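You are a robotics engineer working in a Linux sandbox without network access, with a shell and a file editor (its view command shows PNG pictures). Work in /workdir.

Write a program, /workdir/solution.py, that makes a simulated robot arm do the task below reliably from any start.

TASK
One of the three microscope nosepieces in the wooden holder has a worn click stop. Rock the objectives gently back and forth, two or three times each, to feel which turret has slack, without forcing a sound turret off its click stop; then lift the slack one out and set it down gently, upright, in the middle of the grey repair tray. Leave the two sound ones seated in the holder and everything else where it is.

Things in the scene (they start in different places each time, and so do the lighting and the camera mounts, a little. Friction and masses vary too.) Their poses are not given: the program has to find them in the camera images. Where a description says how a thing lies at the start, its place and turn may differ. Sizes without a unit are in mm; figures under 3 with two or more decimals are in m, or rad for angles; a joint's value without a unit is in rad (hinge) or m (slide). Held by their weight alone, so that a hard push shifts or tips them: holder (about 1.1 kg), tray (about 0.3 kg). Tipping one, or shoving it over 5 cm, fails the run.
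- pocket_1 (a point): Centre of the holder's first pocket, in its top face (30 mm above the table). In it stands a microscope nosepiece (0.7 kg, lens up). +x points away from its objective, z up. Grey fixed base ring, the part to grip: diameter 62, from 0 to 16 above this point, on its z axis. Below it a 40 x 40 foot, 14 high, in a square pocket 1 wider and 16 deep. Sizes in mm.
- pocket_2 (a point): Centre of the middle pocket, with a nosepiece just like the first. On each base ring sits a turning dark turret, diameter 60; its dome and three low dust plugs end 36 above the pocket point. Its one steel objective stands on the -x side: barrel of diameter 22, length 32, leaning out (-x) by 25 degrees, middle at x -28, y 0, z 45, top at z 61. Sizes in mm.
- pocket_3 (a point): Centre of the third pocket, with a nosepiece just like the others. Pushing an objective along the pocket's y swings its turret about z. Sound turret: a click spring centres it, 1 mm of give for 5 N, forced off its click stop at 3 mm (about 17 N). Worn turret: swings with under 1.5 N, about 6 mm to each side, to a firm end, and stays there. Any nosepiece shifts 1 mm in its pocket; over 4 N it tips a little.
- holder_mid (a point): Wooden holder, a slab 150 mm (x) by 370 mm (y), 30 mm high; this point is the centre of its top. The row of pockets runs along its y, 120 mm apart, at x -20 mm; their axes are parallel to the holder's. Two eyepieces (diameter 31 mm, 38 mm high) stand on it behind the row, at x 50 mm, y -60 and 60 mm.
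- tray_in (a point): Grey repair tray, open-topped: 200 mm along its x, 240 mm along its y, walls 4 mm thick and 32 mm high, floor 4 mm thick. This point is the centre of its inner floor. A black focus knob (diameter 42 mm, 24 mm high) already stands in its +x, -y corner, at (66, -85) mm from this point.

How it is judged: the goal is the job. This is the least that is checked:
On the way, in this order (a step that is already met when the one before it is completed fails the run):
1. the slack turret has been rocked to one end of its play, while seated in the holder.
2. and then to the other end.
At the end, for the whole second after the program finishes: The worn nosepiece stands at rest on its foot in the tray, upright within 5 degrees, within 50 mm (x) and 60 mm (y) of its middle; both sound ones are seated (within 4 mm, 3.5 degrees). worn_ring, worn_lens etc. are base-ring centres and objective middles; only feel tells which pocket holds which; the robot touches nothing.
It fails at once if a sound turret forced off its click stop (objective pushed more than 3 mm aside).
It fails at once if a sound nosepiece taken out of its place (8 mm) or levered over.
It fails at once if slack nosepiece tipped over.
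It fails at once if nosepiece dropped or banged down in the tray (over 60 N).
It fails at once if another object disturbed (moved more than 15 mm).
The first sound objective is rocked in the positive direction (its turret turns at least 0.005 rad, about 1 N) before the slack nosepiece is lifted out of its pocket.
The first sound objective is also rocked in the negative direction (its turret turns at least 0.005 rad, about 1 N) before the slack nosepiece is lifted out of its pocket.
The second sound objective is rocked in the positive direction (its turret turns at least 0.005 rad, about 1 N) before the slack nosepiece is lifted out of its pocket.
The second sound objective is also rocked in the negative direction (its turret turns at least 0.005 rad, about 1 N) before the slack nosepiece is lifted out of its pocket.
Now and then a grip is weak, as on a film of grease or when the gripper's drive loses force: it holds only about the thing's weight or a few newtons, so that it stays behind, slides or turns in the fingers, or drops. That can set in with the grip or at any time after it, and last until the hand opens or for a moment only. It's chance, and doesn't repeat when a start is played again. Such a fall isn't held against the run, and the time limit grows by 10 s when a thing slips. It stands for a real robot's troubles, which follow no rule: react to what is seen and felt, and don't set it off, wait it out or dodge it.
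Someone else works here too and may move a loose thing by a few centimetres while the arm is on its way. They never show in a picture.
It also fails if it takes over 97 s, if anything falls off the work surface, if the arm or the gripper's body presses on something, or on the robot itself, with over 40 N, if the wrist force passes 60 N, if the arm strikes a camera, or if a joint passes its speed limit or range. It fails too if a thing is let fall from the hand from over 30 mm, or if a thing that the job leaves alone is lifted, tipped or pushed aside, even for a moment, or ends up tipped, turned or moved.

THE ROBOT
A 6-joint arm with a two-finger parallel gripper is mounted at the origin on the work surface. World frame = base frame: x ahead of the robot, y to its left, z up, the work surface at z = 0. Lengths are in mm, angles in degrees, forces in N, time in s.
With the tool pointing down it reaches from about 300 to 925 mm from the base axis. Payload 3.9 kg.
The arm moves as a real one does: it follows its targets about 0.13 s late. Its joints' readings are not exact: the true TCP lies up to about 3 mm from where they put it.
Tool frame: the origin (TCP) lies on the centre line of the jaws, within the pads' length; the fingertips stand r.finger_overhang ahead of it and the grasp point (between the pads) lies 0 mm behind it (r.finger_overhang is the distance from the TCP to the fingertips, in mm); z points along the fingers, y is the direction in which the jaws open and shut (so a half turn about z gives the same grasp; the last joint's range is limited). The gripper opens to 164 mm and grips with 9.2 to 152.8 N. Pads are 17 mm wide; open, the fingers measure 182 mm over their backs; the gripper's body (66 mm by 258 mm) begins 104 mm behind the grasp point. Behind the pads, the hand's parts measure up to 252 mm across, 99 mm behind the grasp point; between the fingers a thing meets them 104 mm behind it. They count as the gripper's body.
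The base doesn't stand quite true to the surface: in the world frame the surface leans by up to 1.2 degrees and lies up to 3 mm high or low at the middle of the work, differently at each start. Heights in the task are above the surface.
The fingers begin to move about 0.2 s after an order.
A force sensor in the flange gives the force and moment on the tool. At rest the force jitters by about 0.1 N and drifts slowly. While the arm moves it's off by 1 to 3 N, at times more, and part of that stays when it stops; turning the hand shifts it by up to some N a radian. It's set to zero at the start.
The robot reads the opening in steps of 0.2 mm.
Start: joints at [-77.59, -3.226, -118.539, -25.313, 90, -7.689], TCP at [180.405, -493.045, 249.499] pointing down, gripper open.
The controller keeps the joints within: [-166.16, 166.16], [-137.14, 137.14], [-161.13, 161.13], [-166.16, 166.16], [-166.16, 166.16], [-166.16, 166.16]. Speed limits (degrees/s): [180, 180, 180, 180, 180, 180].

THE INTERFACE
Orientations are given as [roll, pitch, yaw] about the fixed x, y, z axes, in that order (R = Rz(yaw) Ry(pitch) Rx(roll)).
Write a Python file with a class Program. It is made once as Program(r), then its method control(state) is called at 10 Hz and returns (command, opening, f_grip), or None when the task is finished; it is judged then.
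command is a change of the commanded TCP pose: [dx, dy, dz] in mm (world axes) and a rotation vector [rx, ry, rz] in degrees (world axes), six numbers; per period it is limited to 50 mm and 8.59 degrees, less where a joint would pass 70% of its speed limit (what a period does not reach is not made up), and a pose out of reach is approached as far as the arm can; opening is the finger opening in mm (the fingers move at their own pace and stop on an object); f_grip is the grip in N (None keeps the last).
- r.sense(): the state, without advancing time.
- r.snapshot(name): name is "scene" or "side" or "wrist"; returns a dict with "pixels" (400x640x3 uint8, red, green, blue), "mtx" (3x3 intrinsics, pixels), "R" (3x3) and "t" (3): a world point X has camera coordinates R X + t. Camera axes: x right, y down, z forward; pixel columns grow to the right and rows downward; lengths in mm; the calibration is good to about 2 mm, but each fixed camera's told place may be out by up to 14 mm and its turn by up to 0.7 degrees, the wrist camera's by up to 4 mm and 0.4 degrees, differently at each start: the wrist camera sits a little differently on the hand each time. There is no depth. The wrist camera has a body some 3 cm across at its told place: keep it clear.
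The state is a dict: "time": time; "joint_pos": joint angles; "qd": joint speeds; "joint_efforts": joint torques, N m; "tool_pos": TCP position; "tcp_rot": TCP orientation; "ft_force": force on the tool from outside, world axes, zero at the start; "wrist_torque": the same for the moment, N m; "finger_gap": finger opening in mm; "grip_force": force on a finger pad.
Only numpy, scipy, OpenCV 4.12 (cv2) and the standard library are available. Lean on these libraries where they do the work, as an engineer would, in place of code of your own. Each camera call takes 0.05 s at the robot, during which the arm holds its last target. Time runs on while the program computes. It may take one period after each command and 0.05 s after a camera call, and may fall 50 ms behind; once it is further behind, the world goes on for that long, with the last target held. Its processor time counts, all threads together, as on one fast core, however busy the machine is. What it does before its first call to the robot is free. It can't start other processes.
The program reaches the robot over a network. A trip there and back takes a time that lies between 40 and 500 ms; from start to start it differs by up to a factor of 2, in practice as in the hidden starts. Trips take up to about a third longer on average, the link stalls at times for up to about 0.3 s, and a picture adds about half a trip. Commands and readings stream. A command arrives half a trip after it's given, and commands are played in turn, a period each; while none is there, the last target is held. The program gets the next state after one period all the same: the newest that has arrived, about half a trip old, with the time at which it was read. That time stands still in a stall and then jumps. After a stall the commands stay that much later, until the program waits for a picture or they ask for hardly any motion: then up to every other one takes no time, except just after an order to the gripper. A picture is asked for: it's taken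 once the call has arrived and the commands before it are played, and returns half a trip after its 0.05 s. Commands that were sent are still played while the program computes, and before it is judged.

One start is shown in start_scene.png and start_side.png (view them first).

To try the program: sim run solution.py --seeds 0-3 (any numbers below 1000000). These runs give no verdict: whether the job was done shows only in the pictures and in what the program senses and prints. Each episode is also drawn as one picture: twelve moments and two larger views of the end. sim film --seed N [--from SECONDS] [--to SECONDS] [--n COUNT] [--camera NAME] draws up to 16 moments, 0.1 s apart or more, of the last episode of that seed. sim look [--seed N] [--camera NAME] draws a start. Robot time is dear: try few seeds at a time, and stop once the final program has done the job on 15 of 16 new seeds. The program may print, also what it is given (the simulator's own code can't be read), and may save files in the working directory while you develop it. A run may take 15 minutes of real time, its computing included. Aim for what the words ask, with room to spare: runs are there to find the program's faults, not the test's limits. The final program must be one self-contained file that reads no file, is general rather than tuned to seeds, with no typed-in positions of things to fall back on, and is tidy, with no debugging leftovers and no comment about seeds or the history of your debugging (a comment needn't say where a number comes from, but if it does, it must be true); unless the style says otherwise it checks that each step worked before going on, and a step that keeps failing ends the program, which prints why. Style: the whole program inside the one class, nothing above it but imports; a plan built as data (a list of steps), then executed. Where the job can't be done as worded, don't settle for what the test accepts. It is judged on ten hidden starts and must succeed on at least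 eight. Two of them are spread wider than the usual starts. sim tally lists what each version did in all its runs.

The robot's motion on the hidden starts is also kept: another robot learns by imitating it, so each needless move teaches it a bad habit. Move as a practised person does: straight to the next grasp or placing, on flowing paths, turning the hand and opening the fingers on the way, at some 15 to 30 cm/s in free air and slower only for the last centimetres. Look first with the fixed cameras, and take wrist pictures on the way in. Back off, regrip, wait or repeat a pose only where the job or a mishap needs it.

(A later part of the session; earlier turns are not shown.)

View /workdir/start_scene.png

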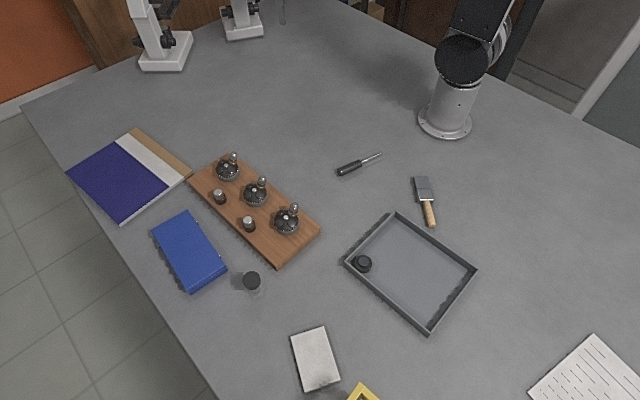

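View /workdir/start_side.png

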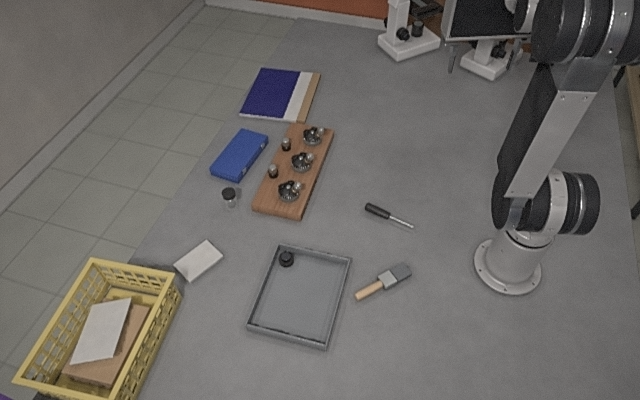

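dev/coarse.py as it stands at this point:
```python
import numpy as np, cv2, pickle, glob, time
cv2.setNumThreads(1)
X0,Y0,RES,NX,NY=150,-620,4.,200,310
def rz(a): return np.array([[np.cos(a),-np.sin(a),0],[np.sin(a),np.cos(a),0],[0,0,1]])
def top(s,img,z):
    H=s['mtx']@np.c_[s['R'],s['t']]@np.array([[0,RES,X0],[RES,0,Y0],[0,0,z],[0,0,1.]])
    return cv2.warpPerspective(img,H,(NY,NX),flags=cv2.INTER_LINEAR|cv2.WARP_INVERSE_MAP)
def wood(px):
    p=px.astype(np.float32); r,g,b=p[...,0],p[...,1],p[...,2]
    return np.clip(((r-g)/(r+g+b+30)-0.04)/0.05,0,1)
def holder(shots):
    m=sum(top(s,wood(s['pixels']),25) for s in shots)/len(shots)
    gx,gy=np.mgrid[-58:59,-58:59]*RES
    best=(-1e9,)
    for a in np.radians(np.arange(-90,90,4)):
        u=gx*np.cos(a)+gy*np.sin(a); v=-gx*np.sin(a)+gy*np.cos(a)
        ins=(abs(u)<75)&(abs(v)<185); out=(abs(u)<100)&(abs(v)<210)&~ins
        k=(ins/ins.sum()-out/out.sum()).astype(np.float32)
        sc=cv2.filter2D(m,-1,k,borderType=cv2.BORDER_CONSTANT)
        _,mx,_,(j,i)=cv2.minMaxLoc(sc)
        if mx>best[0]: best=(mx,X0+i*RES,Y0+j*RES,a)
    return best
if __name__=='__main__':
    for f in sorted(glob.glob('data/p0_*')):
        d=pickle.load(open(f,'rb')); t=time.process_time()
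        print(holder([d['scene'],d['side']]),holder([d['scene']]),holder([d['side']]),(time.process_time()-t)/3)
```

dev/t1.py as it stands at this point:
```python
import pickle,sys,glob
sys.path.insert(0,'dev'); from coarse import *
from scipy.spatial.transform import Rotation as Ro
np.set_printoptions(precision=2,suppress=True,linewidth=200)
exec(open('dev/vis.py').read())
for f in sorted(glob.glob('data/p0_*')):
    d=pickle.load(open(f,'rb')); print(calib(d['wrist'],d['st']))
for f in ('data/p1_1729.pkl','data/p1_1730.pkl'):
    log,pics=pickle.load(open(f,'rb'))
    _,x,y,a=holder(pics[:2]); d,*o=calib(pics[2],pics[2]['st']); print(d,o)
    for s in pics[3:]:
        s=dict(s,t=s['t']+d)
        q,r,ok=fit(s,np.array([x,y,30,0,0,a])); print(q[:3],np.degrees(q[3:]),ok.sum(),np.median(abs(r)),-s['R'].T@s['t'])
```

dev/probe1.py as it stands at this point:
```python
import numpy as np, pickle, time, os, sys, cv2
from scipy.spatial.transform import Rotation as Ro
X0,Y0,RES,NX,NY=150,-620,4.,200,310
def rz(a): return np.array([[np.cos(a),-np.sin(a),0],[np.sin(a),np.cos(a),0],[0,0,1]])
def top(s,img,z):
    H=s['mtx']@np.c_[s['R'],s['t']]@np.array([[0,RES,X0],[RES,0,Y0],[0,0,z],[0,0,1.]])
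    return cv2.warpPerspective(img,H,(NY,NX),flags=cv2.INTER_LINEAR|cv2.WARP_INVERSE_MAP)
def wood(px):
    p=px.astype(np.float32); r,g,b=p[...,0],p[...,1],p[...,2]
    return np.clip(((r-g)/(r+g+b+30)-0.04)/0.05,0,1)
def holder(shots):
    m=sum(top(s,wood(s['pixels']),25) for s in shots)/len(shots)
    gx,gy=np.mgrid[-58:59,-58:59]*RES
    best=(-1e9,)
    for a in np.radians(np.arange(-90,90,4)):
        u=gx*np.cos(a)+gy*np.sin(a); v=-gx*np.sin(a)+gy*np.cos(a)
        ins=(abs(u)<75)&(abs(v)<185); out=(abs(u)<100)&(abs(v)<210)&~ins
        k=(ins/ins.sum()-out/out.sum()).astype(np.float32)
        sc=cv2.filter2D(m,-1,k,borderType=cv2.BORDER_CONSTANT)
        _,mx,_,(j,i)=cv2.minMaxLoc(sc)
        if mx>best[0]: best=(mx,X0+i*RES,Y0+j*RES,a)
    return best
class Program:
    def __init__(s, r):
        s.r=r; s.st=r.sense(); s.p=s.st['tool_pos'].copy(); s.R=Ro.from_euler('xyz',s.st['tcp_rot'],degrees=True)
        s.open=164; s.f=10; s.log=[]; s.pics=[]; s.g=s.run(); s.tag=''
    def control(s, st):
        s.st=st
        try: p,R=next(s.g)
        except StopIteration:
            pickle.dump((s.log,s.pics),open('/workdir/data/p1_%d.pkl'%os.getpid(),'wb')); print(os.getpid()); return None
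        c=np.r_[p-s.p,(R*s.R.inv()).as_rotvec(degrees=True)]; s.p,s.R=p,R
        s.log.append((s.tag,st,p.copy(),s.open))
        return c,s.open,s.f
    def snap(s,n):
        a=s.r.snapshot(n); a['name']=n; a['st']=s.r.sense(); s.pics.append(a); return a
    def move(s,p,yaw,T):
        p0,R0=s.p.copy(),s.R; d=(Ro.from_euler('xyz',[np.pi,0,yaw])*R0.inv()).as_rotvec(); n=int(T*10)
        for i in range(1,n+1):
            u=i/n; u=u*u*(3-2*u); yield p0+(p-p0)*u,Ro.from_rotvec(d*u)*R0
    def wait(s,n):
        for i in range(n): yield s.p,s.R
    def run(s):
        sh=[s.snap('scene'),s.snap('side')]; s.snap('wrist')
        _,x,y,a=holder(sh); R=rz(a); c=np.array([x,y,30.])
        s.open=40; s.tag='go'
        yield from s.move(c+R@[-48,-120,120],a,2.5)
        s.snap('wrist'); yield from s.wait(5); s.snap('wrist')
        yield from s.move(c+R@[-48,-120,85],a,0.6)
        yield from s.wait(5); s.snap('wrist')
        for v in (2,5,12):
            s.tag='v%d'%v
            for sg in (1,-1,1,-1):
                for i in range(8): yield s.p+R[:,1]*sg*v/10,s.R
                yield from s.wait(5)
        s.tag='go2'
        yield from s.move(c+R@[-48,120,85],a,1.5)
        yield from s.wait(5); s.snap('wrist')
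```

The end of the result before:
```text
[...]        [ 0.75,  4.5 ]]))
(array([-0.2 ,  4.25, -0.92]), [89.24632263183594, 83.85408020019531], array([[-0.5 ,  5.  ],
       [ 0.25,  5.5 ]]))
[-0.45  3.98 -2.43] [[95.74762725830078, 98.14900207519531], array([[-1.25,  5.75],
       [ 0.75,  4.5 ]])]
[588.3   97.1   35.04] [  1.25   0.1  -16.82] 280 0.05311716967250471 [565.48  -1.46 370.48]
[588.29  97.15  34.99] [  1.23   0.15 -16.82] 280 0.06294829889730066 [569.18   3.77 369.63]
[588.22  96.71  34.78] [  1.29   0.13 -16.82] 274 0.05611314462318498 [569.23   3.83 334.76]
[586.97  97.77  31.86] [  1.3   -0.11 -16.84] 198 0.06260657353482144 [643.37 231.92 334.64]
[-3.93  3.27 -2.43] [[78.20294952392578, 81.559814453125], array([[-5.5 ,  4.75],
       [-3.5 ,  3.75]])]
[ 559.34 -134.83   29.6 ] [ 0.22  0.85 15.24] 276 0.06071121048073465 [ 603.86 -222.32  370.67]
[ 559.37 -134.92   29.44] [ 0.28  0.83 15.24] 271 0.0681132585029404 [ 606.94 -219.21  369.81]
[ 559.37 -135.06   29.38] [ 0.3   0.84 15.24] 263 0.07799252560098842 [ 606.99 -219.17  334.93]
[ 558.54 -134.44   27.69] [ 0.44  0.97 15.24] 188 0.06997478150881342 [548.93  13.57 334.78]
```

```bash
cd /workdir; python3 - <<'E'
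src=open('dev/probe1.py').read()
head=src[:src.index('class Program')]+open('dev/vis.py').read()
body=src[src.index('class Program'):src.index('    def run(s)')].replace('p1_','p2_')
body+='''    def run(s):
        sh=[s.snap('scene'),s.snap('side')]; w=s.snap('wrist'); d,*_=calib(w,s.st); print('calib',d)
        _,x,y,a=holder(sh); R=rz(a); c=np.array([x,y,30.])
        s.open=32; s.tag='go'
        yield from s.move(c+R@[-48,-120,110],a,2.5)
        q=np.array([x,y,30,0,0,a])
        for py in (-120,0,120):
            s.tag='go'
            if py>-120:
                yield from s.move(s.p+[0,0,35],a,.5)
                yield from s.move(W([-50,py,85]),a,1)
            w=s.snap('wrist'); q,_,_=fit(dict(w,t=w['t']+d),q); a=q[5]; R=Ro.from_euler('xyz',q[3:]); W=lambda p:R.apply(p)+q[:3]; print(q)
            e=R.apply([0,1,0]); mid=W([-50,py,52]); s.pics[-1]['q']=q
            yield from s.move(mid,a,1)
            yield from s.wait(5)
            f0=s.st['ft_force']@e
            for sg in (1,-1):
                s.tag='r%d_%d'%(py,sg)
                while (s.st['ft_force']@e-f0)*-sg<2.5 and (s.p-mid)@e*sg<13:
                    yield s.p+e*sg*(.25 if (s.p-mid)@e*sg>3 else 1),s.R
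                yield from s.wait(6)
                s.snap('wrist')
            s.tag='back'
            yield from s.move(mid,a,.6)
        s.tag='go'
        yield from s.move(s.p+[0,0,35],a,.5); s.open=84
        yield from s.move(W([-20,120,85]),a,.7)
        yield from s.move(W([-20,120,17]),a,1)
        yield from s.wait(5); f0=s.st['ft_force'][2]; s.tag='touch'; s.snap('wrist')
        while s.st['ft_force'][2]-f0<3 and s.p[2]>W([-20,120,4])[2]: yield s.p-[0,0,.2],s.R
        yield from s.wait(5); print('expected',W([-20,120,11]))
        yield from s.move(s.p+[0,0,6],a,.5); s.tag='grip'; s.open=50; s.f=50
        yield from s.wait(12); s.snap('wrist')
'''
open('dev/probe2.py','w').write(head+body)
E
sim run dev/probe2.py --seeds 0-1
```

```text
seed 0: ran (43.52 s, 0.08 s of it while the program computed)
  peaks (forces smoothed over 0.04 s; joint_speed as a share of its limit): {'wrist_N': 9.69, 'joint_speed': 0.27}
  printed:
    calib [-0.45107603  3.98370127 -2.42563207]
    [ 5.88296088e+02  9.70109994e+01  3.50427080e+01  2.14638403e-02
      2.13231740e-03 -2.93746737e-01]
    [ 5.87693259e+02  9.71343361e+01  3.36079135e+01  2.46266889e-02
      3.11590131e-03 -2.94021405e-01]
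    [ 5.87144523e+02  9.78019553e+01  3.20304490e+01  2.18059095e-02
      6.35304681e-03 -2.93891257e-01]
    expected [602.7689287  218.16836215  45.77112097]
    3342
seed 1: ran (42.43 s, 0.07 s of it while the program computed)
  peaks (forces smoothed over 0.04 s; joint_speed as a share of its limit): {'wrist_N': 15.66, 'joint_speed': 0.16}
  printed:
    calib [-3.93489809  3.26642402 -2.43390485]
    [ 5.59386184e+02 -1.34998534e+02  2.94491127e+01  5.22669415e-03
      1.44567727e-02  2.66254773e-01]
    [ 5.59114879e+02 -1.34993480e+02  2.87753530e+01  7.96674732e-03
      1.43346711e-02  2.65896375e-01]
    [ 5.58574929e+02 -1.34588944e+02  2.81481296e+01  8.62273885e-03
      1.68691092e-02  2.65252001e-01]
    expected [508.04078274 -24.07069155  40.51809042]
    3344
seed 0 drawn, picture: /workdir/pics/film_8_0.png
seed 1 drawn, picture: /workdir/pics/film_8_1.png
2 run
```

```bash
cd /workdir; cat > dev/show2.py <<'E'
import pickle,sys,cv2,numpy as np
from scipy.spatial.transform import Rotation as Ro
np.set_printoptions(precision=2,suppress=True,linewidth=200)
log,pics=pickle.load(open(sys.argv[1],'rb'))
qs=[p['q'] for p in pics if 'q' in p]
last=''
for t,st,p,o in log:
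    if t=='go' or t=='back': last=t; f0=st['ft_force']; m0=st['wrist_torque']; continue
    if t[0]=='r':
        py=int(t[1:].split('_')[0]); q=qs[py//120+1]
    R=Ro.from_euler('xyz',q[3:]); L=lambda x:R.inv().apply(x-q[:3])-[0,py,0]
    F=R.inv().apply(st['ft_force']-f0); M=R.inv().apply(st['wrist_torque']-m0)
    if t[0]=='r':
        if abs(L(p)[1])<3.5 : continue
        print(t,'%.2f c%.2f m%.2f'%(st['time'],L(p)[1],L(st['tool_pos'])[1]),F,'%.3f %.3f'%(M[0],M[2]),st['grip_force'] or '')
    else: print(t,'%.2f c%.2f m%.2f'%(st['time'],L(p)[2],L(st['tool_pos'])[2]),F,M,st['finger_gap'],st['grip_force'])
w=[p['pixels'][100:260,250:450] for p in pics if p['name']=='wrist'][1:]
while len(w)<12: w.append(w[0]*0)
cv2.imwrite('pics/t.png',cv2.resize(np.vstack([np.hstack(w[i:i+3]) for i in (0,3,6,9)])[...,::-1],None,fx=2,fy=2))
E
python3 dev/show2.py data/p2_3342.pkl
```

View /workdir/pics/t.png

```text
r-120_1 5.22 c3.75 m1.93 [ 0.22 -0.32  0.44] 0.007 -0.005 
r-120_1 5.33 c4.00 m2.60 [ 0.32  0.04 -0.35] -0.003 0.015 
r-120_1 5.42 c4.25 m2.98 [ 0.17 -0.21 -0.12] -0.001 -0.004 
r-120_1 5.53 c4.50 m3.36 [ 0.3  -0.44 -0.14] -0.003 -0.004 
r-120_1 5.62 c4.75 m3.64 [ 0.01  0.09 -0.14] -0.020 -0.003 
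r-120_1 5.72 c5.00 m3.91 [ 0.44 -0.3  -0.03] -0.007 -0.015 
r-120_1 5.83 c5.25 m4.11 [ 0.26 -0.16 -0.35] -0.017 -0.002 
r-120_1 5.92 c5.50 m4.44 [ 0.54  0.01 -0.16] -0.009 -0.004 
r-120_1 6.02 c5.75 m4.63 [ 0.03 -0.31 -0.21] -0.140 -0.007 0.22919276263564825
r-120_1 6.12 c6.00 m4.79 [-0.34 -1.1   0.19] -0.309 -0.010 0.5705899000167847
r-120_1 6.22 c6.25 m4.94 [-0.42 -1.45 -0.04] -0.354 -0.005 0.6278285197913647
r-120_1 6.31 c6.50 m5.17 [-0.44 -1.27 -0.2 ] -0.336 -0.011 0.6172055751085281
r-120_1 6.42 c6.75 m5.44 [-0.29 -1.3  -0.16] -0.404 -0.013 0.7351556047797203
r-120_1 6.53 c6.75 m5.69 [-1.2  -2.64  0.74] -0.729 -0.036 1.3044056296348572
r-120_1 6.62 c6.75 m5.84 [-1.96 -3.35  1.59] -0.934 -0.049 1.6566229239106178
r-120_1 6.72 c6.75 m5.95 [-1.81 -3.74  2.03] -1.104 -0.057 1.9856829196214676
r-120_1 6.83 c6.75 m6.03 [-1.93 -3.8   1.82] -1.147 -0.064 2.07978218793869
r-120_1 6.92 c6.75 m6.03 [-2.46 -3.89  1.55] -1.195 -0.055 2.175356447696686
r-120_1 7.03 c6.75 m6.06 [-2.22 -4.13  1.49] -1.225 -0.061 2.2160346060991287
r-120_-1 7.12 c5.75 m6.09 [-2.39 -4.57  1.68] -1.237 -0.067 2.2440777719020844
r-120_-1 7.39 c4.75 m6.06 [-2.43 -4.3   1.83] -1.240 -0.067 2.2469928860664368
r-120_-1 7.48 c3.75 m6.09 [-2.31 -4.08  1.7 ] -1.247 -0.076 2.2486312687397003
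r-120_-1 8.28 c-3.50 m-1.21 [ 0.33  0.68 -0.11] 0.004 0.004 
r-120_-1 8.38 c-3.75 m-2.35 [-0.11  0.55  0.14] -0.004 0.006 
r-120_-1 8.48 c-4.00 m-3.26 [0.4  0.39 0.07] -0.012 -0.001 
r-120_-1 8.59 c-4.25 m-3.73 [ 0.29  0.68 -0.21] 0.019 -0.006 
r-120_-1 8.69 c-4.50 m-4.02 [ 0.14  0.63 -0.09] 0.001 0.004 
r-120_-1 8.78 c-4.75 m-4.24 [ 0.5   0.85 -0.33] 0.013 0.003 
r-120_-1 8.88 c-5.00 m-4.52 [ 0.21  0.69 -0.39] 0.021 -0.006 
r-120_-1 8.99 c-5.25 m-4.81 [0.23 0.7  0.03] 0.052 0.008 0.06705004954710603
r-120_-1 9.09 c-5.50 m-4.99 [-0.6   1.46  0.25] 0.285 0.005 0.5116782523691654
r-120_-1 9.18 c-5.75 m-5.21 [-0.5   1.67  0.32] 0.368 0.002 0.6428578309714794
r-120_-1 9.29 c-6.00 m-5.46 [-0.07  1.76  0.13] 0.358 0.001 0.644664354622364
r-120_-1 9.39 c-6.25 m-5.71 [-0.58  2.07  0.29] 0.382 0.013 0.6877159886062145
r-120_-1 9.45 c-6.50 m-5.86 [-0.8   2.3   0.45] 0.487 0.008 0.8719947561621666
r-120_-1 9.58 c-6.75 m-6.19 [-1.49  2.54  1.14] 0.600 0.024 1.0682234913110733
r-120_-1 9.69 c-6.75 m-6.42 [-1.71  3.21  1.3 ] 0.738 0.023 1.315159611403942
r-120_-1 9.78 c-6.75 m-6.55 [-2.2   3.31  1.44] 0.895 0.034 1.6148579120635986
r-120_-1 9.89 c-6.75 m-6.63 [-2.74  3.77  1.95] 1.054 0.035 1.932852789759636
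r-120_-1 9.97 c-6.75 m-6.67 [-2.92  4.25  2.25] 1.140 0.046 2.067848816514015
r-120_-1 10.08 c-6.75 m-6.68 [-2.95  4.59  2.24] 1.167 0.044 2.1113917976617813
r-120_-1 10.18 c-6.75 m-6.70 [-2.83  4.34  2.11] 1.166 0.037 2.111504003405571
r0_1 14.62 c3.50 m1.32 [ 0.51 -0.86 -0.55] -0.032 -0.002 
r0_1 14.72 c3.75 m2.26 [ 0.33 -0.5  -0.52] 0.007 0.006 
r0_1 14.83 c4.00 m2.83 [ 0.32 -0.63 -0.56] -0.008 0.009 
r0_1 14.93 c4.25 m3.09 [ 0.67 -0.55 -0.64] -0.013 0.007 
r0_1 15.03 c4.50 m3.36 [ 0.45 -0.64 -0.46] -0.009 -0.002 
r0_1 15.13 c4.75 m3.63 [ 0.34 -0.53 -0.29] -0.024 -0.005 
r0_1 15.23 c5.00 m3.92 [ 0.75 -1.09 -0.38] -0.014 0.004 
r0_1 15.32 c5.25 m4.13 [ 0.46 -0.72 -0.42] -0.026 -0.001 
r0_1 15.43 c5.50 m4.40 [ 0.38 -0.79 -0.51] -0.028 0.009 
r0_1 15.53 c5.75 m4.64 [ 0.25 -1.03 -0.66] -0.036 -0.001 
r0_1 15.63 c6.00 m4.88 [ 0.81 -0.72 -0.66] -0.029 0.003 
r0_1 15.72 c6.25 m5.13 [ 0.68 -1.25 -0.31] -0.178 -0.008 0.2827033493667841
r0_1 15.83 c6.50 m5.25 [-0.21 -1.73  0.43] -0.385 -0.023 0.6509008258581161
r0_1 15.93 c6.75 m5.46 [-0.17 -1.5  -0.25] -0.337 -0.010 0.5745996348559856
r0_1 16.03 c7.00 m5.75 [ 0.12 -1.6   0.08] -0.324 0.002 0.5634949542582035
r0_1 16.12 c7.25 m5.94 [-0.39 -2.01  0.19] -0.480 -0.019 0.8396565355360508
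r0_1 16.23 c7.25 m6.18 [-1.06 -3.06  1.1 ] -0.769 -0.041 1.3678887113928795
r0_1 16.32 c7.25 m6.31 [-2.05 -4.08  2.1 ] -0.997 -0.048 1.7670558393001556
r0_1 16.40 c7.25 m6.46 [-2.09 -4.67  1.88] -1.124 -0.058 2.0092394202947617
r0_1 16.52 c7.25 m6.54 [-2.07 -4.69  2.24] -1.260 -0.067 2.226785346865654
r0_1 16.63 c7.25 m6.57 [-2.12 -5.18  2.25] -1.293 -0.065 2.302691638469696
r0_1 16.73 c7.25 m6.57 [-2.08 -4.87  2.01] -1.303 -0.068 2.311077117919922
r0_-1 16.82 c6.25 m6.56 [-2.05 -5.08  2.22] -1.300 -0.063 2.311320975422859
r0_-1 17.11 c5.25 m6.55 [-2.23 -4.9   2.32] -1.294 -0.066 2.3096803575754166
r0_-1 17.22 c4.25 m6.57 [-2.05 -4.96  2.07] -1.299 -0.065 2.3094993084669113
r0_-1 18.02 c-3.75 m-0.91 [ 0.38  0.17 -0.58] 0.005 0.007 
r0_-1 18.11 c-4.00 m-1.87 [ 0.69  0.34 -0.37] 0.004 0.004 
r0_-1 18.22 c-4.25 m-3.02 [ 0.54 -0.22 -0.63] 0.006 -0.003 
r0_-1 18.31 c-4.50 m-3.79 [ 0.69 -0.48 -0.3 ] -0.020 0.009 
r0_-1 18.38 c-4.75 m-4.13 [ 0.48 -0.09 -0.38] -0.006 0.004 
r0_-1 18.52 c-5.00 m-4.47 [ 0.48  0.58 -0.22] 0.211 0.011 0.41092101484537125
r0_-1 18.61 c-5.25 m-4.64 [ 0.18  0.69 -0.22] 0.309 0.013 0.559565182775259
r0_-1 18.72 c-5.50 m-4.89 [ 0.12  1.   -0.27] 0.311 0.011 0.559538472443819
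r0_-1 18.82 c-5.75 m-5.14 [-0.06  1.35 -0.35] 0.319 0.006 0.5682165361940861
r0_-1 18.92 c-6.00 m-5.41 [-0.29  1.53 -0.13] 0.436 0.006 0.7868770882487297
r0_-1 19.02 c-6.25 m-5.63 [-0.53  1.4   0.22] 0.498 0.019 0.9031135775148869
r0_-1 19.12 c-6.50 m-5.83 [-0.94  2.41  0.67] 0.649 0.018 1.1676526442170143
r0_-1 19.20 c-6.75 m-5.98 [-1.07  2.72  0.47] 0.778 0.038 1.4166398718953133
r0_-1 19.31 c-6.75 m-6.11 [-1.58  3.6   0.39] 0.972 0.035 1.7697659879922867
r0_-1 19.42 c-6.75 m-6.29 [-2.07  4.16  0.94] 1.187 0.036 2.152244970202446
r0_-1 19.52 c-6.75 m-6.43 [-2.23  4.83  1.18] 1.287 0.049 2.364855408668518
r0_-1 19.62 c-6.75 m-6.45 [-2.1   5.05  1.16] 1.329 0.053 2.4128662794828415
r0_-1 19.72 c-6.75 m-6.48 [-2.23  5.06  1.3 ] 1.330 0.042 2.4197832494974136
r0_-1 19.82 c-6.75 m-6.49 [-2.16  4.94  1.17] 1.339 0.039 2.418103739619255
r120_1 24.48 c3.75 m0.84 [ 0.01 -0.08 -0.35] -0.017 0.013 
r120_1 24.57 c4.00 m1.73 [ 0.15  0.26 -0.08] 0.001 0.005 
r120_1 24.68 c4.25 m2.65 [-0.02  0.48  0.2 ] 0.028 0.007 
r120_1 24.78 c4.50 m3.16 [-0.77  0.24 -0.07] 0.013 0.017 
r120_1 24.88 c4.75 m3.46 [-0.36  0.3   0.12] 0.002 0.010 
r120_1 24.98 c5.00 m3.69 [-0.03  0.   -0.12] -0.003 0.015 
r120_1 25.08 c5.25 m3.96 [-0.38  0.26 -0.51] 0.008 0.010 
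r120_1 25.18 c5.50 m4.22 [-0.24 -0.01 -0.37] -0.009 0.004 
r120_1 25.28 c5.75 m4.46 [-0.12 -0.28 -0.05] -0.008 0.013 
r120_1 25.38 c6.00 m4.73 [-0.01  0.07 -0.56] -0.011 0.008 0.03999761771410704
r120_1 25.48 c6.25 m4.83 [-0.39 -0.55  0.22] -0.236 0.006 0.4186730179935694
r120_1 25.58 c6.50 m5.11 [-0.47 -0.79  0.16] -0.263 -0.016 0.47043129801750183
r120_1 25.68 c6.75 m5.28 [-1.07 -0.92  0.21] -0.273 -0.017 0.5072089098393917
r120_1 25.78 c7.00 m5.57 [-0.98 -0.77  0.62] -0.308 -0.013 0.552102942019701
r120_1 25.88 c7.25 m5.83 [-1.06 -1.06  0.16] -0.296 -0.023 0.5505415052175522
r120_1 25.98 c7.50 m6.13 [-0.94 -1.03  0.43] -0.286 -0.012 0.5466906353831291
r120_1 26.08 c7.75 m6.37 [-1.07 -1.06  0.21] -0.289 -0.013 0.5468337424099445
r120_1 26.18 c8.00 m6.63 [-0.82 -1.1  -0.04] -0.293 -0.013 0.5424442514777184
r120_1 26.27 c8.25 m6.89 [-1.08 -1.57 -0.19] -0.297 -0.014 0.5416366271674633
r120_1 26.37 c8.50 m7.11 [-0.94 -1.61 -0.26] -0.314 -0.020 0.5464486218988895
r120_1 26.48 c8.75 m7.40 [-1.09 -1.71 -0.23] -0.313 -0.028 0.5402147211134434
r120_1 26.58 c9.00 m7.67 [-1.35 -1.53 -0.26] -0.321 -0.022 0.5397771298885345
r120_1 26.68 c9.25 m7.94 [-1.32 -1.43 -0.34] -0.307 -0.010 0.5391698330640793
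r120_1 26.78 c9.50 m8.18 [-0.74 -1.83 -0.21] -0.321 -0.027 0.5442113243043423
r120_1 26.88 c9.75 m8.36 [-1.04 -1.69 -0.11] -0.329 -0.015 0.5358340032398701
r120_1 26.92 c10.00 m8.52 [-0.96 -1.61 -0.34] -0.303 -0.029 0.53418243303895
r120_1 26.92 c10.25 m8.52 [-0.96 -1.61 -0.34] -0.303 -0.029 0.53418243303895
r120_1 27.18 c10.50 m9.22 [-0.84 -1.21 -0.27] -0.308 -0.018 0.5343280546367168
r120_1 27.28 c10.75 m9.57 [-0.75 -1.07 -0.42] -0.290 -0.027 0.5259144119918346
r120_1 27.37 c11.00 m9.85 [-0.58 -1.2  -0.56] -0.306 -0.026 0.5312780477106571
r120_1 27.48 c11.25 m10.14 [-0.97 -1.04 -0.01] -0.289 -0.024 0.5246181227266788
r120_1 27.58 c11.50 m10.43 [-0.34 -1.02 -0.13] -0.296 -0.011 0.5309396982192993
r120_1 27.68 c11.75 m10.65 [-0.33 -1.09 -0.75] -0.300 -0.013 0.5423267371952534
r120_1 27.78 c12.00 m10.88 [-0.41 -1.42 -0.34] -0.436 -0.008 0.7931205444037914
r120_1 27.88 c12.00 m11.02 [-0.59 -3.09  0.13] -0.852 -0.023 1.566506177186966
r120_1 27.98 c12.00 m11.12 [-1.46 -4.64  1.24] -1.221 -0.045 2.2110727429389954
r120_1 28.08 c12.00 m11.21 [-1.43 -5.13  2.08] -1.471 -0.046 2.7015095204114914
r120_1 28.18 c12.00 m11.29 [-1.9  -5.53  2.47] -1.527 -0.058 2.801118940114975
r120_1 28.27 c12.00 m11.28 [-1.86 -5.43  2.26] -1.522 -0.067 2.817036509513855
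r120_1 28.38 c12.00 m11.27 [-1.94 -5.52  2.36] -1.530 -0.052 2.818565145134926
r120_-1 28.42 c11.00 m11.24 [-2.33 -5.27  2.66] -1.533 -0.059 2.818143144249916
r120_-1 28.91 c10.00 m11.30 [-2.05 -5.32  2.43] -1.531 -0.059 2.8179600834846497
r120_-1 29.01 c9.00 m11.24 [-1.84 -5.06  2.33] -1.512 -0.070 2.8177662938833237
r120_-1 29.10 c8.00 m11.20 [-2.05 -4.84  2.57] -1.365 -0.072 2.5399576127529144
r120_-1 29.19 c7.00 m10.86 [-0.47 -1.07  1.02] -0.245 -0.017 0.4758791998028755
r120_-1 29.31 c6.00 m9.72 [-0.11  0.24 -0.02] 0.001 0.003 
r120_-1 29.41 c5.00 m8.43 [ 0.13  0.09 -0.01] 0.009 0.005 
r120_-1 29.51 c4.00 m7.19 [-0.29  0.64 -0.39] 0.004 0.021 
r120_-1 30.41 c-3.50 m-1.95 [-0.67  1.92 -0.35] 0.343 0.022 0.6143190711736679
r120_-1 30.51 c-3.75 m-2.52 [-0.85  2.03 -0.56] 0.352 0.015 0.6053801625967026
r120_-1 30.61 c-4.00 m-3.15 [-0.65  1.82 -0.15] 0.328 0.028 0.58410270139575
r120_-1 30.71 c-4.25 m-3.52 [-0.83  1.94 -0.23] 0.319 0.014 0.552294161170721
r120_-1 30.81 c-4.50 m-3.80 [-1.02  1.96  0.27] 0.313 0.020 0.534443948417902
r120_-1 30.91 c-4.75 m-4.06 [-1.02  1.7   0.26] 0.300 0.016 0.5376693047583103
r120_-1 31.01 c-5.00 m-4.35 [-0.67  1.83 -0.01] 0.307 0.020 0.5426122806966305
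r120_-1 31.11 c-5.25 m-4.55 [-0.99  1.72  0.04] 0.349 0.024 0.591229721903801
r120_-1 31.21 c-5.50 m-4.85 [-1.19  1.88  0.09] 0.369 0.012 0.6226151436567307
r120_-1 31.31 c-5.75 m-5.04 [-0.42  2.16 -0.13] 0.360 0.009 0.6006598100066185
r120_-1 31.39 c-6.00 m-5.29 [-0.91  1.92  0.02] 0.358 0.022 0.6081303209066391
r120_-1 31.51 c-6.25 m-5.60 [-0.99  2.12  0.11] 0.353 0.029 0.61046551913023
r120_-1 31.61 c-6.50 m-5.82 [-0.92  2.21  0.03] 0.365 0.025 0.614655576646328
r120_-1 31.71 c-6.75 m-6.07 [-1.07  1.9  -0.17] 0.348 0.026 0.6106116995215416
r120_-1 31.81 c-7.00 m-6.38 [-1.16  2.08  0.42] 0.355 0.021 0.5994940549135208
r120_-1 31.82 c-7.25 m-6.33 [-0.77  1.99  0.28] 0.348 0.030 0.613397341221571
r120_-1 32.01 c-7.50 m-6.88 [-1.11  2.03  0.09] 0.367 0.032 0.60268459841609
r120_-1 32.11 c-7.75 m-7.05 [-0.79  2.09 -0.08] 0.366 0.034 0.5975757725536823
r120_-1 32.20 c-8.00 m-7.38 [-0.84  1.92  0.08] 0.351 0.032 0.6035066395998001
r120_-1 32.29 c-8.25 m-7.63 [-0.93  2.01  0.02] 0.362 0.029 0.6033535301685333
r120_-1 32.40 c-8.50 m-7.94 [-1.16  2.32 -0.02] 0.357 0.026 0.583695787936449
r120_-1 32.49 c-8.75 m-8.13 [-1.17  2.23 -0.22] 0.364 0.020 0.6006884202361107
r120_-1 32.61 c-9.00 m-8.50 [-0.88  1.68  0.07] 0.339 0.023 0.5816967040300369
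r120_-1 32.71 c-9.25 m-8.71 [-1.05  1.89 -0.14] 0.332 0.021 0.5711251683533192
r120_-1 32.79 c-9.50 m-8.88 [-1.32  1.4   0.51] 0.318 0.024 0.5691615119576454
r120_-1 32.91 c-9.75 m-9.19 [-1.39  1.69  0.12] 0.328 0.030 0.5723720602691174
r120_-1 33.01 c-10.00 m-9.48 [-1.64  1.51  0.34] 0.325 0.029 0.5621345154941082
r120_-1 33.10 c-10.25 m-9.70 [-1.47  1.87  0.74] 0.335 0.033 0.5661489441990852
r120_-1 33.20 c-10.50 m-9.92 [-1.24  1.69  0.41] 0.339 0.023 0.5676525458693504
r120_-1 33.30 c-10.75 m-10.18 [-1.05  1.91  0.13] 0.341 0.020 0.5549907870590687
r120_-1 33.40 c-11.00 m-10.43 [-0.99  2.2   0.17] 0.342 0.026 0.5521078035235405
r120_-1 33.51 c-11.25 m-10.72 [-1.33  2.17  0.38] 0.341 0.028 0.5508877336978912
r120_-1 33.61 c-11.50 m-10.98 [-0.96  1.87  0.26] 0.327 0.036 0.541081465780735
r120_-1 33.71 c-11.50 m-11.16 [-1.21  2.35  0.09] 0.457 0.033 0.78155267983675
r120_-1 33.80 c-11.50 m-11.39 [-1.21  2.6   0.07] 0.495 0.033 0.8361120522022247
r120_-1 33.91 c-11.50 m-11.60 [-1.56  3.23  0.2 ] 0.752 0.041 1.340862326323986
r120_-1 34.01 c-11.50 m-11.62 [-1.51  3.49 -0.1 ] 0.847 0.040 1.486968956887722
r120_-1 34.11 c-11.50 m-11.67 [-2.07  3.97  0.11] 0.872 0.053 1.5485027432441711
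r120_-1 34.21 c-11.50 m-11.65 [-1.82  3.93  0.23] 0.906 0.047 1.6207612305879593
touch 37.83 c16.80 m17.62 [0.29 0.09 0.03] [ 0.   -0.   -0.01] 83.979 0.0
touch 38.10 c16.60 m17.52 [ 0.24 -0.01  0.41] [-0.01  0.01 -0.02] 83.979 0.0
touch 38.20 c16.40 m17.39 [ 0.43 -0.16  0.29] [-0.    0.01 -0.02] 83.979 0.0
touch 38.30 c16.20 m17.27 [ 0.65  0.19 -0.37] [-0.01  0.   -0.02] 83.979 0.0
touch 38.40 c16.00 m17.09 [ 0.48 -0.16  0.2 ] [ 0.01  0.   -0.02] 83.979 0.0
touch 38.50 c15.80 m16.86 [0.6  0.09 0.03] [-0.   -0.01 -0.03] 83.979 0.0
touch 38.61 c15.60 m16.67 [ 0.4   0.12 -0.14] [ 0.   -0.   -0.02] 83.979 0.0
touch 38.71 c15.40 m16.48 [0.42 0.57 0.  ] [ 0.01 -0.   -0.01] 83.979 0.0
touch 38.80 c15.20 m16.30 [ 0.49  0.25 -0.13] [ 0.01  0.   -0.02] 83.979 0.0
touch 38.91 c15.00 m16.09 [ 0.59  0.1  -0.28] [-0.   -0.01 -0.02] 83.979 0.0
touch 39.00 c14.80 m15.88 [ 0.18  0.15 -0.14] [ 0.01 -0.   -0.02] 83.979 0.0
touch 39.11 c14.60 m15.68 [ 0.07  0.83 -0.34] [ 0.    0.01 -0.02] 83.979 0.0
touch 39.21 c14.40 m15.44 [ 0.12  0.6  -0.01] [ 0.03  0.02 -0.01] 83.979 0.0
touch 39.31 c14.20 m15.24 [ 0.27  0.55 -0.13] [ 0.01  0.01 -0.02] 83.979 0.0
touch 39.41 c14.00 m15.07 [ 0.29  0.57 -0.24] [ 0.02  0.01 -0.02] 83.979 0.0
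touch 39.51 c13.80 m14.85 [ 0.12  0.54 -0.25] [ 0.01  0.01 -0.02] 83.979 0.0
touch 39.59 c13.60 m14.70 [ 0.31  0.64 -0.12] [ 0.02 -0.   -0.03] 83.979 0.0
touch 39.71 c13.40 m14.49 [ 0.2   0.57 -0.03] [ 0.02 -0.   -0.01] 83.979 0.0
touch 39.80 c13.40 m14.36 [-2.08 -0.58  3.16] [-0.2   0.57  0.07] 83.979 1.6210107877850533
touch 39.91 c13.40 m14.33 [-4.98 -2.73  8.19] [-0.53  1.42  0.19] 83.979 3.8601797819137573
touch 40.01 c13.40 m14.27 [-4.27 -2.93  7.67] [-0.62  1.22  0.15] 83.979 3.8266611099243164
touch 40.11 c13.40 m14.34 [-4.21 -2.8   7.78] [-0.67  1.2   0.15] 83.979 3.8776221871376038
touch 40.21 c13.40 m14.31 [-4.24 -3.07  7.63] [-0.69  1.22  0.16] 83.979 3.8972461223602295
touch 40.31 c14.02 m14.31 [-4.12 -3.19  7.59] [-0.67  1.23  0.16] 83.979 3.89506995677948
touch 40.41 c15.51 m14.30 [-4.44 -2.99  7.64] [-0.68  1.22  0.15] 83.979 3.8930945098400116
touch 40.51 c17.29 m14.33 [-4.25 -3.15  7.81] [-0.68  1.22  0.16] 83.979 3.892829418182373
touch 40.60 c18.78 m14.34 [0.32 0.46 2.38] [-0.05 -0.03 -0.01] 83.979 1.2738753855228424
touch 40.71 c19.40 m14.77 [-0.03  0.23 -0.28] [ 0.02  0.03 -0.01] 83.979 0.0
grip 40.81 c19.40 m16.36 [ 0.14  0.49 -0.83] [ 0.01  0.02 -0.02] 83.979 0.0
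grip 40.91 c19.40 m18.19 [-0.15  0.19 -0.4 ] [ 0.01  0.02 -0.01] 83.979 0.0
grip 41.00 c19.40 m19.15 [-0.22  0.23 -0.54] [ 0.    0.01 -0.01] 83.979 0.0
grip 41.10 c19.40 m19.56 [-0.13  0.17 -0.5 ] [ 0.02  0.01 -0.03] 83.76199999999999 0.0
grip 41.20 c19.40 m19.68 [ 0.13  0.49 -0.77] [-0.    0.01 -0.01] 73.78 0.0
grip 41.31 c19.40 m19.71 [ 0.02  0.92 -2.27] [ 0.19 -0.01 -0.02] 60.977 50.02439394593239
grip 41.40 c19.40 m19.73 [ 0.07  0.45 -1.07] [ 0.15  0.11 -0.02] 60.977 49.99095618724823
grip 41.51 c19.40 m19.70 [-0.05  0.83 -1.31] [ 0.15  0.11 -0.03] 60.977 49.99074429273605
grip 41.61 c19.40 m19.71 [ 0.02  0.83 -1.12] [ 0.14  0.1  -0.03] 60.977 49.991162829101086
grip 41.70 c19.40 m19.72 [-0.13  0.7  -1.23] [ 0.11  0.14 -0.03] 60.977 49.991028271615505
grip 41.80 c19.40 m19.68 [-0.3   0.27 -1.05] [ 0.07  0.23 -0.02] 60.977 49.991172552108765
grip 41.90 c19.40 m19.76 [ 0.23  0.47 -2.42] [ 0.17  0.07 -0.02] 60.977 49.98638827353716
```

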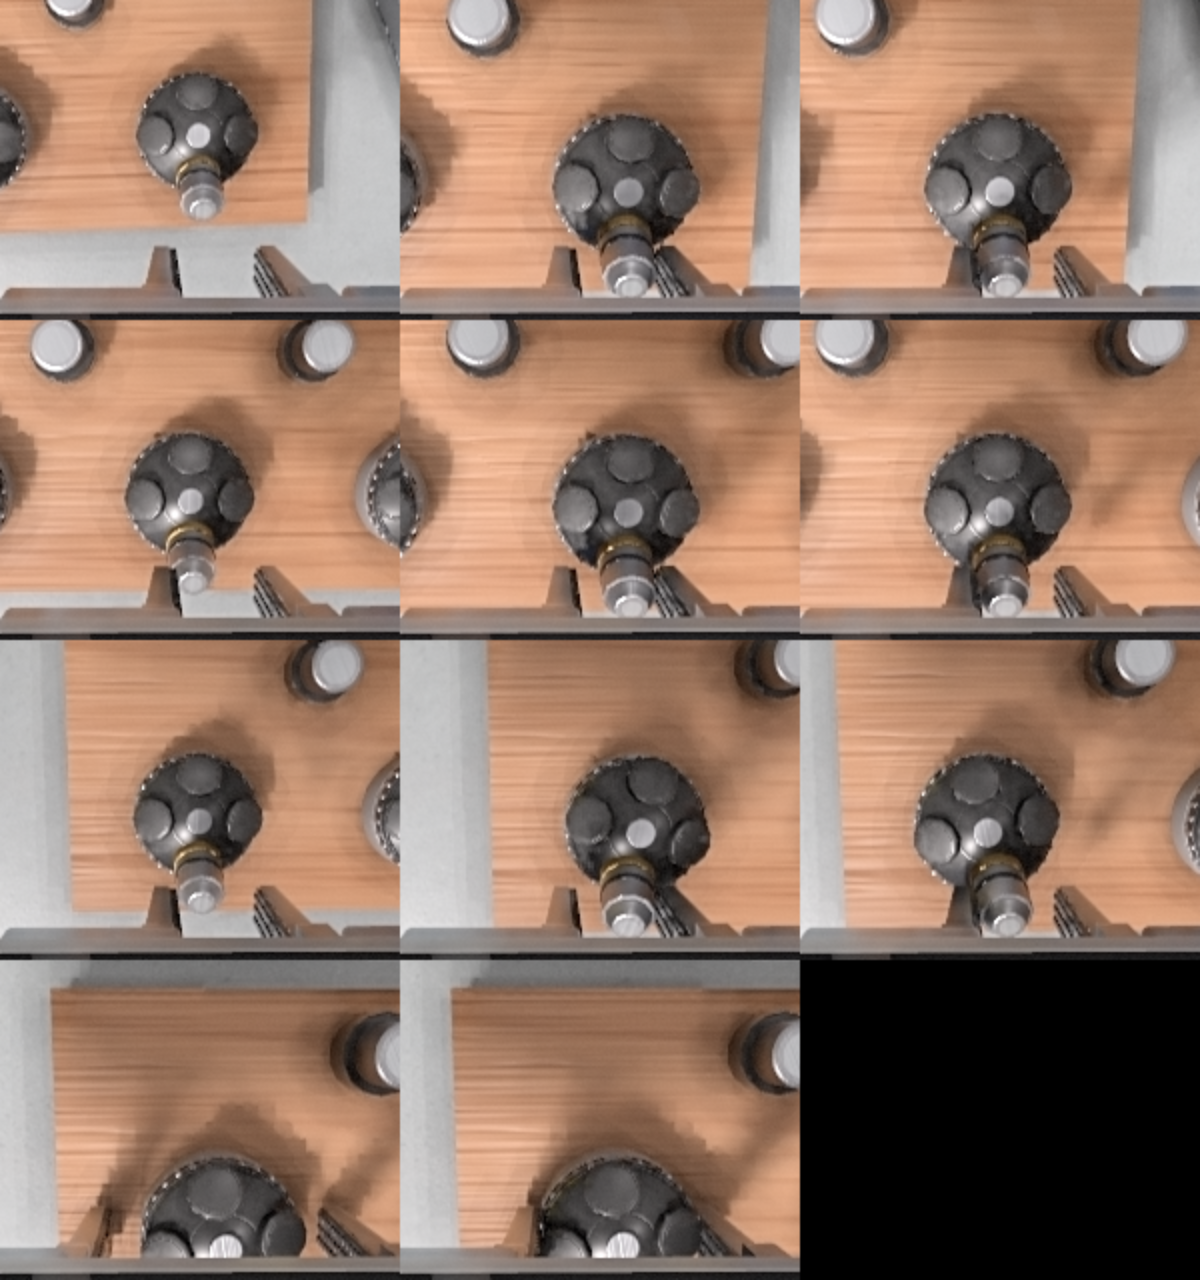

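```bash
cd /workdir; python3 dev/show2.py data/p2_3344.pkl > /tmp/o.txt; awk '$1~/^r/ && NF>=9' /tmp/o.txt | awk '{print $1,$3,$4,$NF}' | awk '{if($1!=l){printf "\n%s: ",$1;l=$1}; printf "%s/%.1f ",$3,$4*2}'; echo; grep -E "touch|grip" /tmp/o.txt | tail -30
cat > dev/t2.py <<'E'
import pickle,sys,glob
sys.path.insert(0,'dev'); from coarse import *
from scipy.spatial.transform import Rotation as Ro
np.set_printoptions(precision=2,suppress=True,linewidth=200)
exec(open('dev/vis.py').read())
for f in ('data/p2_3342.pkl','data/p2_3344.pkl'):
    log,pics=pickle.load(open(f,'rb'))
    d,*o=calib(pics[2],pics[2]['st'])
    q=pics[3]['q']
    for s in pics[3:]:
        s=dict(s,t=s['t']+d)
        q1,r,ok=fit(s,q); R=Ro.from_euler('xyz',q1[3:]); print([R.apply([-20,y,0])+q1[:3] for y in(-120,0,120)],np.degrees(q1[3:]),ok.sum(),'%.3f'%np.median(abs(r)),-s['R'].T@s['t'])
E
python3 dev/t2.py
```

```text

r-120_1: m2.12/-0.0 m2.60/-0.0 m2.93/-0.0 m3.26/-0.0 m3.59/-0.0 m3.83/-0.0 m4.07/-0.0 m4.31/-0.0 m4.57/0.0 m4.80/1.1 m4.99/1.1 m5.26/1.2 m5.46/1.7 m5.71/2.5 m5.85/3.0 m5.99/3.3 m6.01/3.5 m6.06/3.7 m6.06/3.8 
r-120_-1: m6.11/4.0 m6.13/4.2 m6.14/4.2 m-1.17/0.0 m-2.46/-0.0 m-3.27/-0.0 m-3.81/0.0 m-4.11/0.0 m-4.35/-0.0 m-4.55/-0.0 m-4.81/0.1 m-5.06/1.1 m-5.23/1.7 m-5.52/1.6 m-5.81/1.6 m-5.96/2.2 m-6.23/2.5 m-6.46/2.8 m-6.53/3.2 m-6.54/3.2 m-6.58/3.3 
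r0_1: m0.28/0.0 m1.12/-0.0 m2.21/0.0 m3.19/-0.0 m3.71/-0.0 m4.06/-0.0 m4.31/-0.0 m4.55/-0.0 m4.84/-0.0 m5.10/-0.0 m5.30/0.8 m5.47/1.0 m5.56/1.1 m5.93/1.2 m6.21/1.2 m6.45/1.2 m6.74/1.2 m6.99/1.2 m7.22/1.2 m7.52/1.2 m7.72/1.2 m7.92/1.2 m8.22/1.2 m8.49/1.2 m8.76/1.1 m9.06/1.1 m9.28/1.1 m9.55/1.1 m9.82/1.1 m10.06/1.1 m10.33/1.1 m10.53/1.5 m10.78/1.4 m11.05/1.4 m11.22/2.7 m11.41/3.6 m11.52/4.0 m11.56/4.2 m11.62/4.4 m11.63/4.6 
r0_-1: m11.64/4.8 m11.64/5.0 m11.63/5.0 m11.59/4.0 m11.17/1.3 m10.36/-0.0 m9.05/-0.0 m7.85/-0.0 m-0.80/1.6 m-1.82/1.3 m-2.91/1.2 m-3.87/1.1 m-4.34/1.1 m-4.60/1.1 m-4.82/1.1 m-5.10/1.3 m-5.35/1.3 m-5.64/1.2 m-5.83/1.3 m-6.08/1.3 m-6.33/1.2 m-6.62/1.2 m-6.89/1.2 m-7.11/1.3 m-7.36/1.2 m-7.66/1.2 m-7.87/1.2 m-8.17/1.2 m-8.41/1.2 m-8.65/1.2 m-8.90/1.2 m-9.12/1.1 m-9.37/1.2 m-9.66/1.2 m-9.91/1.2 m-10.14/1.1 m-10.36/1.1 m-10.64/1.1 m-10.87/1.1 m-11.06/2.1 m-11.27/2.4 m-11.49/3.6 m-11.55/4.8 m-11.59/5.0 m-11.58/5.0 m-11.57/5.0 
r120_1: m0.13/0.0 m1.06/0.0 m2.09/0.0 m3.06/-0.0 m3.64/-0.0 m3.97/-0.0 m4.20/-0.0 m4.44/-0.0 m4.69/0.3 m4.83/0.8 m4.97/1.2 m5.28/1.3 m5.47/1.3 m5.72/2.2 m5.88/2.8 m6.07/3.5 m6.22/4.1 m6.30/4.5 m6.32/4.6 m6.36/4.7 
r120_-1: m6.36/4.6 m6.34/4.6 m6.38/4.6 m-0.84/0.0 m-2.05/0.0 m-3.16/0.0 m-3.92/0.0 m-4.35/0.0 m-4.63/0.0 m-4.86/0.7 m-5.04/1.7 m-5.25/1.8 m-5.53/1.7 m-5.74/1.7 m-5.81/1.7 m-5.85/1.7 m-5.83/1.8 
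touch 37.92 c13.80 m14.88 [ 0.24  0.16 -0.26] [-0.    0.01  0.01] 83.979 0.0
touch 38.02 c13.60 m14.71 [ 0.54 -0.19 -0.35] [0.01 0.01 0.  ] 83.979 0.0
touch 38.12 c13.40 m14.49 [ 0.17  0.   -0.26] [ 0.01 -0.    0.01] 83.979 0.0
touch 38.22 c13.20 m14.30 [ 0.27  0.05 -0.45] [-0.    0.02  0.01] 83.979 0.0
touch 38.32 c13.00 m14.13 [ 0.28 -0.15 -0.4 ] [-0.    0.01  0.02] 83.979 0.0
touch 38.42 c12.80 m13.88 [ 0.83 -0.59 -0.49] [ 0.01  0.01 -0.  ] 83.979 0.0
touch 38.52 c12.60 m13.68 [ 0.75 -0.38 -0.28] [0.   0.01 0.01] 83.979 0.0
touch 38.62 c12.40 m13.51 [ 0.09 -0.14  0.7 ] [0.1  0.17 0.04] 83.979 0.6114030070602894
touch 38.72 c12.40 m13.38 [-3.08  1.17  6.73] [0.63 1.07 0.18] 83.979 3.385799612151459
touch 38.83 c12.40 m13.37 [-7.05  2.2  13.1 ] [1.22 2.23 0.38] 83.979 6.715227131373922
touch 38.92 c12.40 m13.35 [-6.57  1.83 13.12] [1.27 2.03 0.34] 83.979 6.708064138347254
touch 39.02 c12.40 m13.35 [-6.59  2.14 13.31] [1.29 2.04 0.34] 83.979 6.774232228926849
touch 39.12 c12.40 m13.37 [-6.77  2.29 13.49] [1.29 2.04 0.34] 83.979 6.771244046503853
touch 39.22 c13.02 m13.36 [-7.02  2.53 13.42] [1.29 2.04 0.36] 83.979 6.79385063062
touch 39.33 c14.51 m13.37 [-6.74  2.28 13.37] [1.29 2.06 0.36] 83.979 6.7918409233607235
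touch 39.42 c16.29 m13.35 [-6.79  2.19 13.2 ] [1.3  2.04 0.35] 83.979 6.792469444353628
touch 39.52 c17.78 m13.56 [ 1.91 -0.53  0.81] [-0.07 -0.23 -0.01] 83.979 0.32003218308091164
touch 39.62 c18.40 m13.89 [ 0.92 -0.41 -0.69] [0.01 0.01 0.01] 83.979 0.0
grip 39.73 c18.40 m15.70 [ 0.51  0.07 -0.9 ] [0.   0.02 0.01] 83.979 0.0
grip 39.83 c18.40 m17.43 [ 0.15 -0.01 -0.85] [0.02 0.02 0.01] 83.979 0.0
grip 39.85 c18.40 m17.77 [-0.06  0.07 -1.08] [0.   0.02 0.01] 83.979 0.0
grip 40.02 c18.40 m18.64 [-0.05 -0.14 -1.23] [0.01 0.   0.02] 83.76199999999999 0.0
grip 40.12 c18.40 m18.78 [-0.13 -0.   -0.77] [0.01 0.02 0.01] 73.78 0.0
grip 40.22 c18.40 m18.80 [ 0.75  0.91 -1.79] [-0.1  -0.13 -0.  ] 60.977 50.14437306672335
grip 40.33 c18.40 m18.81 [ 0.44  0.81 -1.48] [ 0.21 -0.15  0.01] 60.977 50.00120088458061
grip 40.42 c18.40 m18.81 [ 0.56  0.65 -1.27] [ 0.21 -0.16  0.02] 60.977 50.001249723136425
grip 40.52 c18.40 m18.80 [ 0.79  0.62 -2.35] [ 0.16 -0.26  0.01] 60.977 49.9999788030982
grip 40.62 c18.40 m18.78 [ 1.1   0.63 -2.34] [ 0.18 -0.2   0.01] 60.977 49.99919839203358
grip 40.73 c18.40 m18.82 [ 0.5   0.51 -2.71] [ 0.17 -0.22  0.03] 60.977 49.999097138643265
grip 40.83 c18.40 m18.80 [ 0.94  0.55 -2.83] [ 0.16 -0.25  0.  ] 60.977 49.998723082244396
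[array([534.41, -12.03,  32.5 ]), array([569.15, 102.8 ,  35.08]), array([603.89, 217.63,  37.66])] [  1.23   0.12 -16.83] 280 0.055 [565.48  -1.48 360.59]
[array([534.38, -14.19,  28.89]), array([568.9 , 100.65,  33.43]), array([603.42, 215.49,  37.98])] [  2.17   0.21 -16.72] 257 0.094 [585.32   2.6  304.24]
[array([534.47, -13.34,  30.63]), array([569.12, 101.49,  34.17]), array([603.77, 216.33,  37.71])] [  1.69   0.17 -16.78] 233 0.095 [581.43  -9.98 304.01]
[array([533.78, -11.88,  30.72]), array([568.55, 102.93,  33.67]), array([603.33, 217.75,  36.62])] [  1.41   0.18 -16.85] 262 0.053 [616.13 104.29 339.75]
[array([533.71, -11.8 ,  30.8 ]), array([568.58, 103.  ,  33.34]), array([603.45, 217.79,  35.87])] [  1.21   0.16 -16.89] 257 0.092 [619.61 117.8  305.46]
[array([533.8 , -12.09,  30.78]), array([568.6 , 102.72,  33.52]), array([603.41, 217.53,  36.27])] [  1.31   0.16 -16.86] 258 0.076 [615.57 104.92 305.29]
[array([533.24, -11.23,  29.54]), array([568.01, 103.59,  32.16]), array([602.77, 218.42,  34.77])] [  1.25   0.36 -16.84] 225 0.097 [651.57 223.27 341.26]
[array([532.74, -10.91,  28.46]), array([567.86, 103.83,  29.25]), array([602.98, 218.58,  30.04])] [  0.38  -1.66 -17.03] 179 0.071 [655.44 237.83 306.76]
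[array([533.18, -10.76,  28.61]), array([568.25, 103.99,  29.89]), array([603.32, 218.75,  31.18])] [  0.61  -0.76 -17.  ] 187 0.080 [648.62 215.7  306.36]
[array([500.99, -45.35, 269.61]), array([535.95,  69.45, 269.89]), array([570.9 , 184.24, 270.18])] [  0.14  -0.72 -16.94] 0 nan [680.71 218.75 271.53]
[array([501.8 , -45.28, 263.31]), array([536.51,  69.55, 266.37]), array([571.23, 184.38, 269.43])] [  1.46  -0.04 -16.82] 0 nan [680.63 218.73 273.64]
[array([ 571.66, -256.03,   29.12]), array([ 540.09, -140.26,   29.74]), array([508.53, -24.48,  30.36])] [ 0.3   0.83 15.25] 274 0.072 [ 603.86 -222.32  360.76]
[array([ 571.52, -256.32,   28.8 ]), array([ 540.09, -140.51,   29.5 ]), array([508.66, -24.7 ,  30.21])] [ 0.34  0.86 15.19] 257 0.073 [ 607.41 -219.29  301.45]
[array([ 571.58, -256.35,   28.93]), array([ 540.14, -140.55,   29.62]), array([508.7 , -24.74,  30.32])] [ 0.33  0.89 15.2 ] 243 0.082 [ 610.8  -231.67  301.2 ]
[array([ 571.34, -256.03,   28.11]), array([ 539.82, -140.25,   29.06]), array([508.3 , -24.47,  30.02])] [ 0.46  0.82 15.23] 261 0.062 [ 579.89 -116.09  335.05]
[array([ 571.08, -255.92,   28.08]), array([ 539.61, -140.12,   28.75]), array([508.14, -24.33,  29.43])] [ 0.32  0.77 15.21] 259 0.058 [574.21 -98.31 301.49]
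[array([ 571.26, -256.39,   27.87]), array([ 539.84, -140.58,   28.94]), array([508.42, -24.77,  30.01])] [ 0.51  0.78 15.19] 260 0.069 [ 580.32 -120.93  301.06]
[array([ 570.72, -255.63,   27.45]), array([ 539.28, -139.83,   28.48]), array([507.83, -24.03,  29.52])] [ 0.49  0.97 15.2 ] 233 0.067 [548.13  -0.54 335.3 ]
[array([ 569.72, -254.51,   26.89]), array([ 538.88, -138.57,   24.07]), array([508.03, -22.64,  21.26])] [-1.35 -1.32 14.93] 181 0.066 [543.68  12.92 301.9 ]
[array([ 570.09, -254.67,   26.68]), array([ 539.06, -138.76,   25.24]), array([508.04, -22.85,  23.8 ])] [-0.69 -0.35 14.99] 185 0.069 [547.     0.87 301.74]
[array([ 562.96, -304.45,  257.48]), array([ 531.29, -188.76,  261.11]), array([499.62, -73.07, 264.75])] [ 1.74  2.03 15.37] 122 0.041 [573.9   14.12 266.43]
[array([ 567.49, -304.64,  248.87]), array([ 535.  , -190.07,  263.66]), array([502.52, -75.5 , 278.46])] [ 7.23 11.43 17.27] 0 nan [573.84  14.2  267.62]
numpy/_core/fromnumeric.py:3860: RuntimeWarning: Mean of empty slice.
  return _methods._mean(a, axis=axis, dtype=dtype,
numpy/_core/_methods.py:144: RuntimeWarning: invalid value encountered in scalar divide
  ret = ret.dtype.type(ret / rcount)
```

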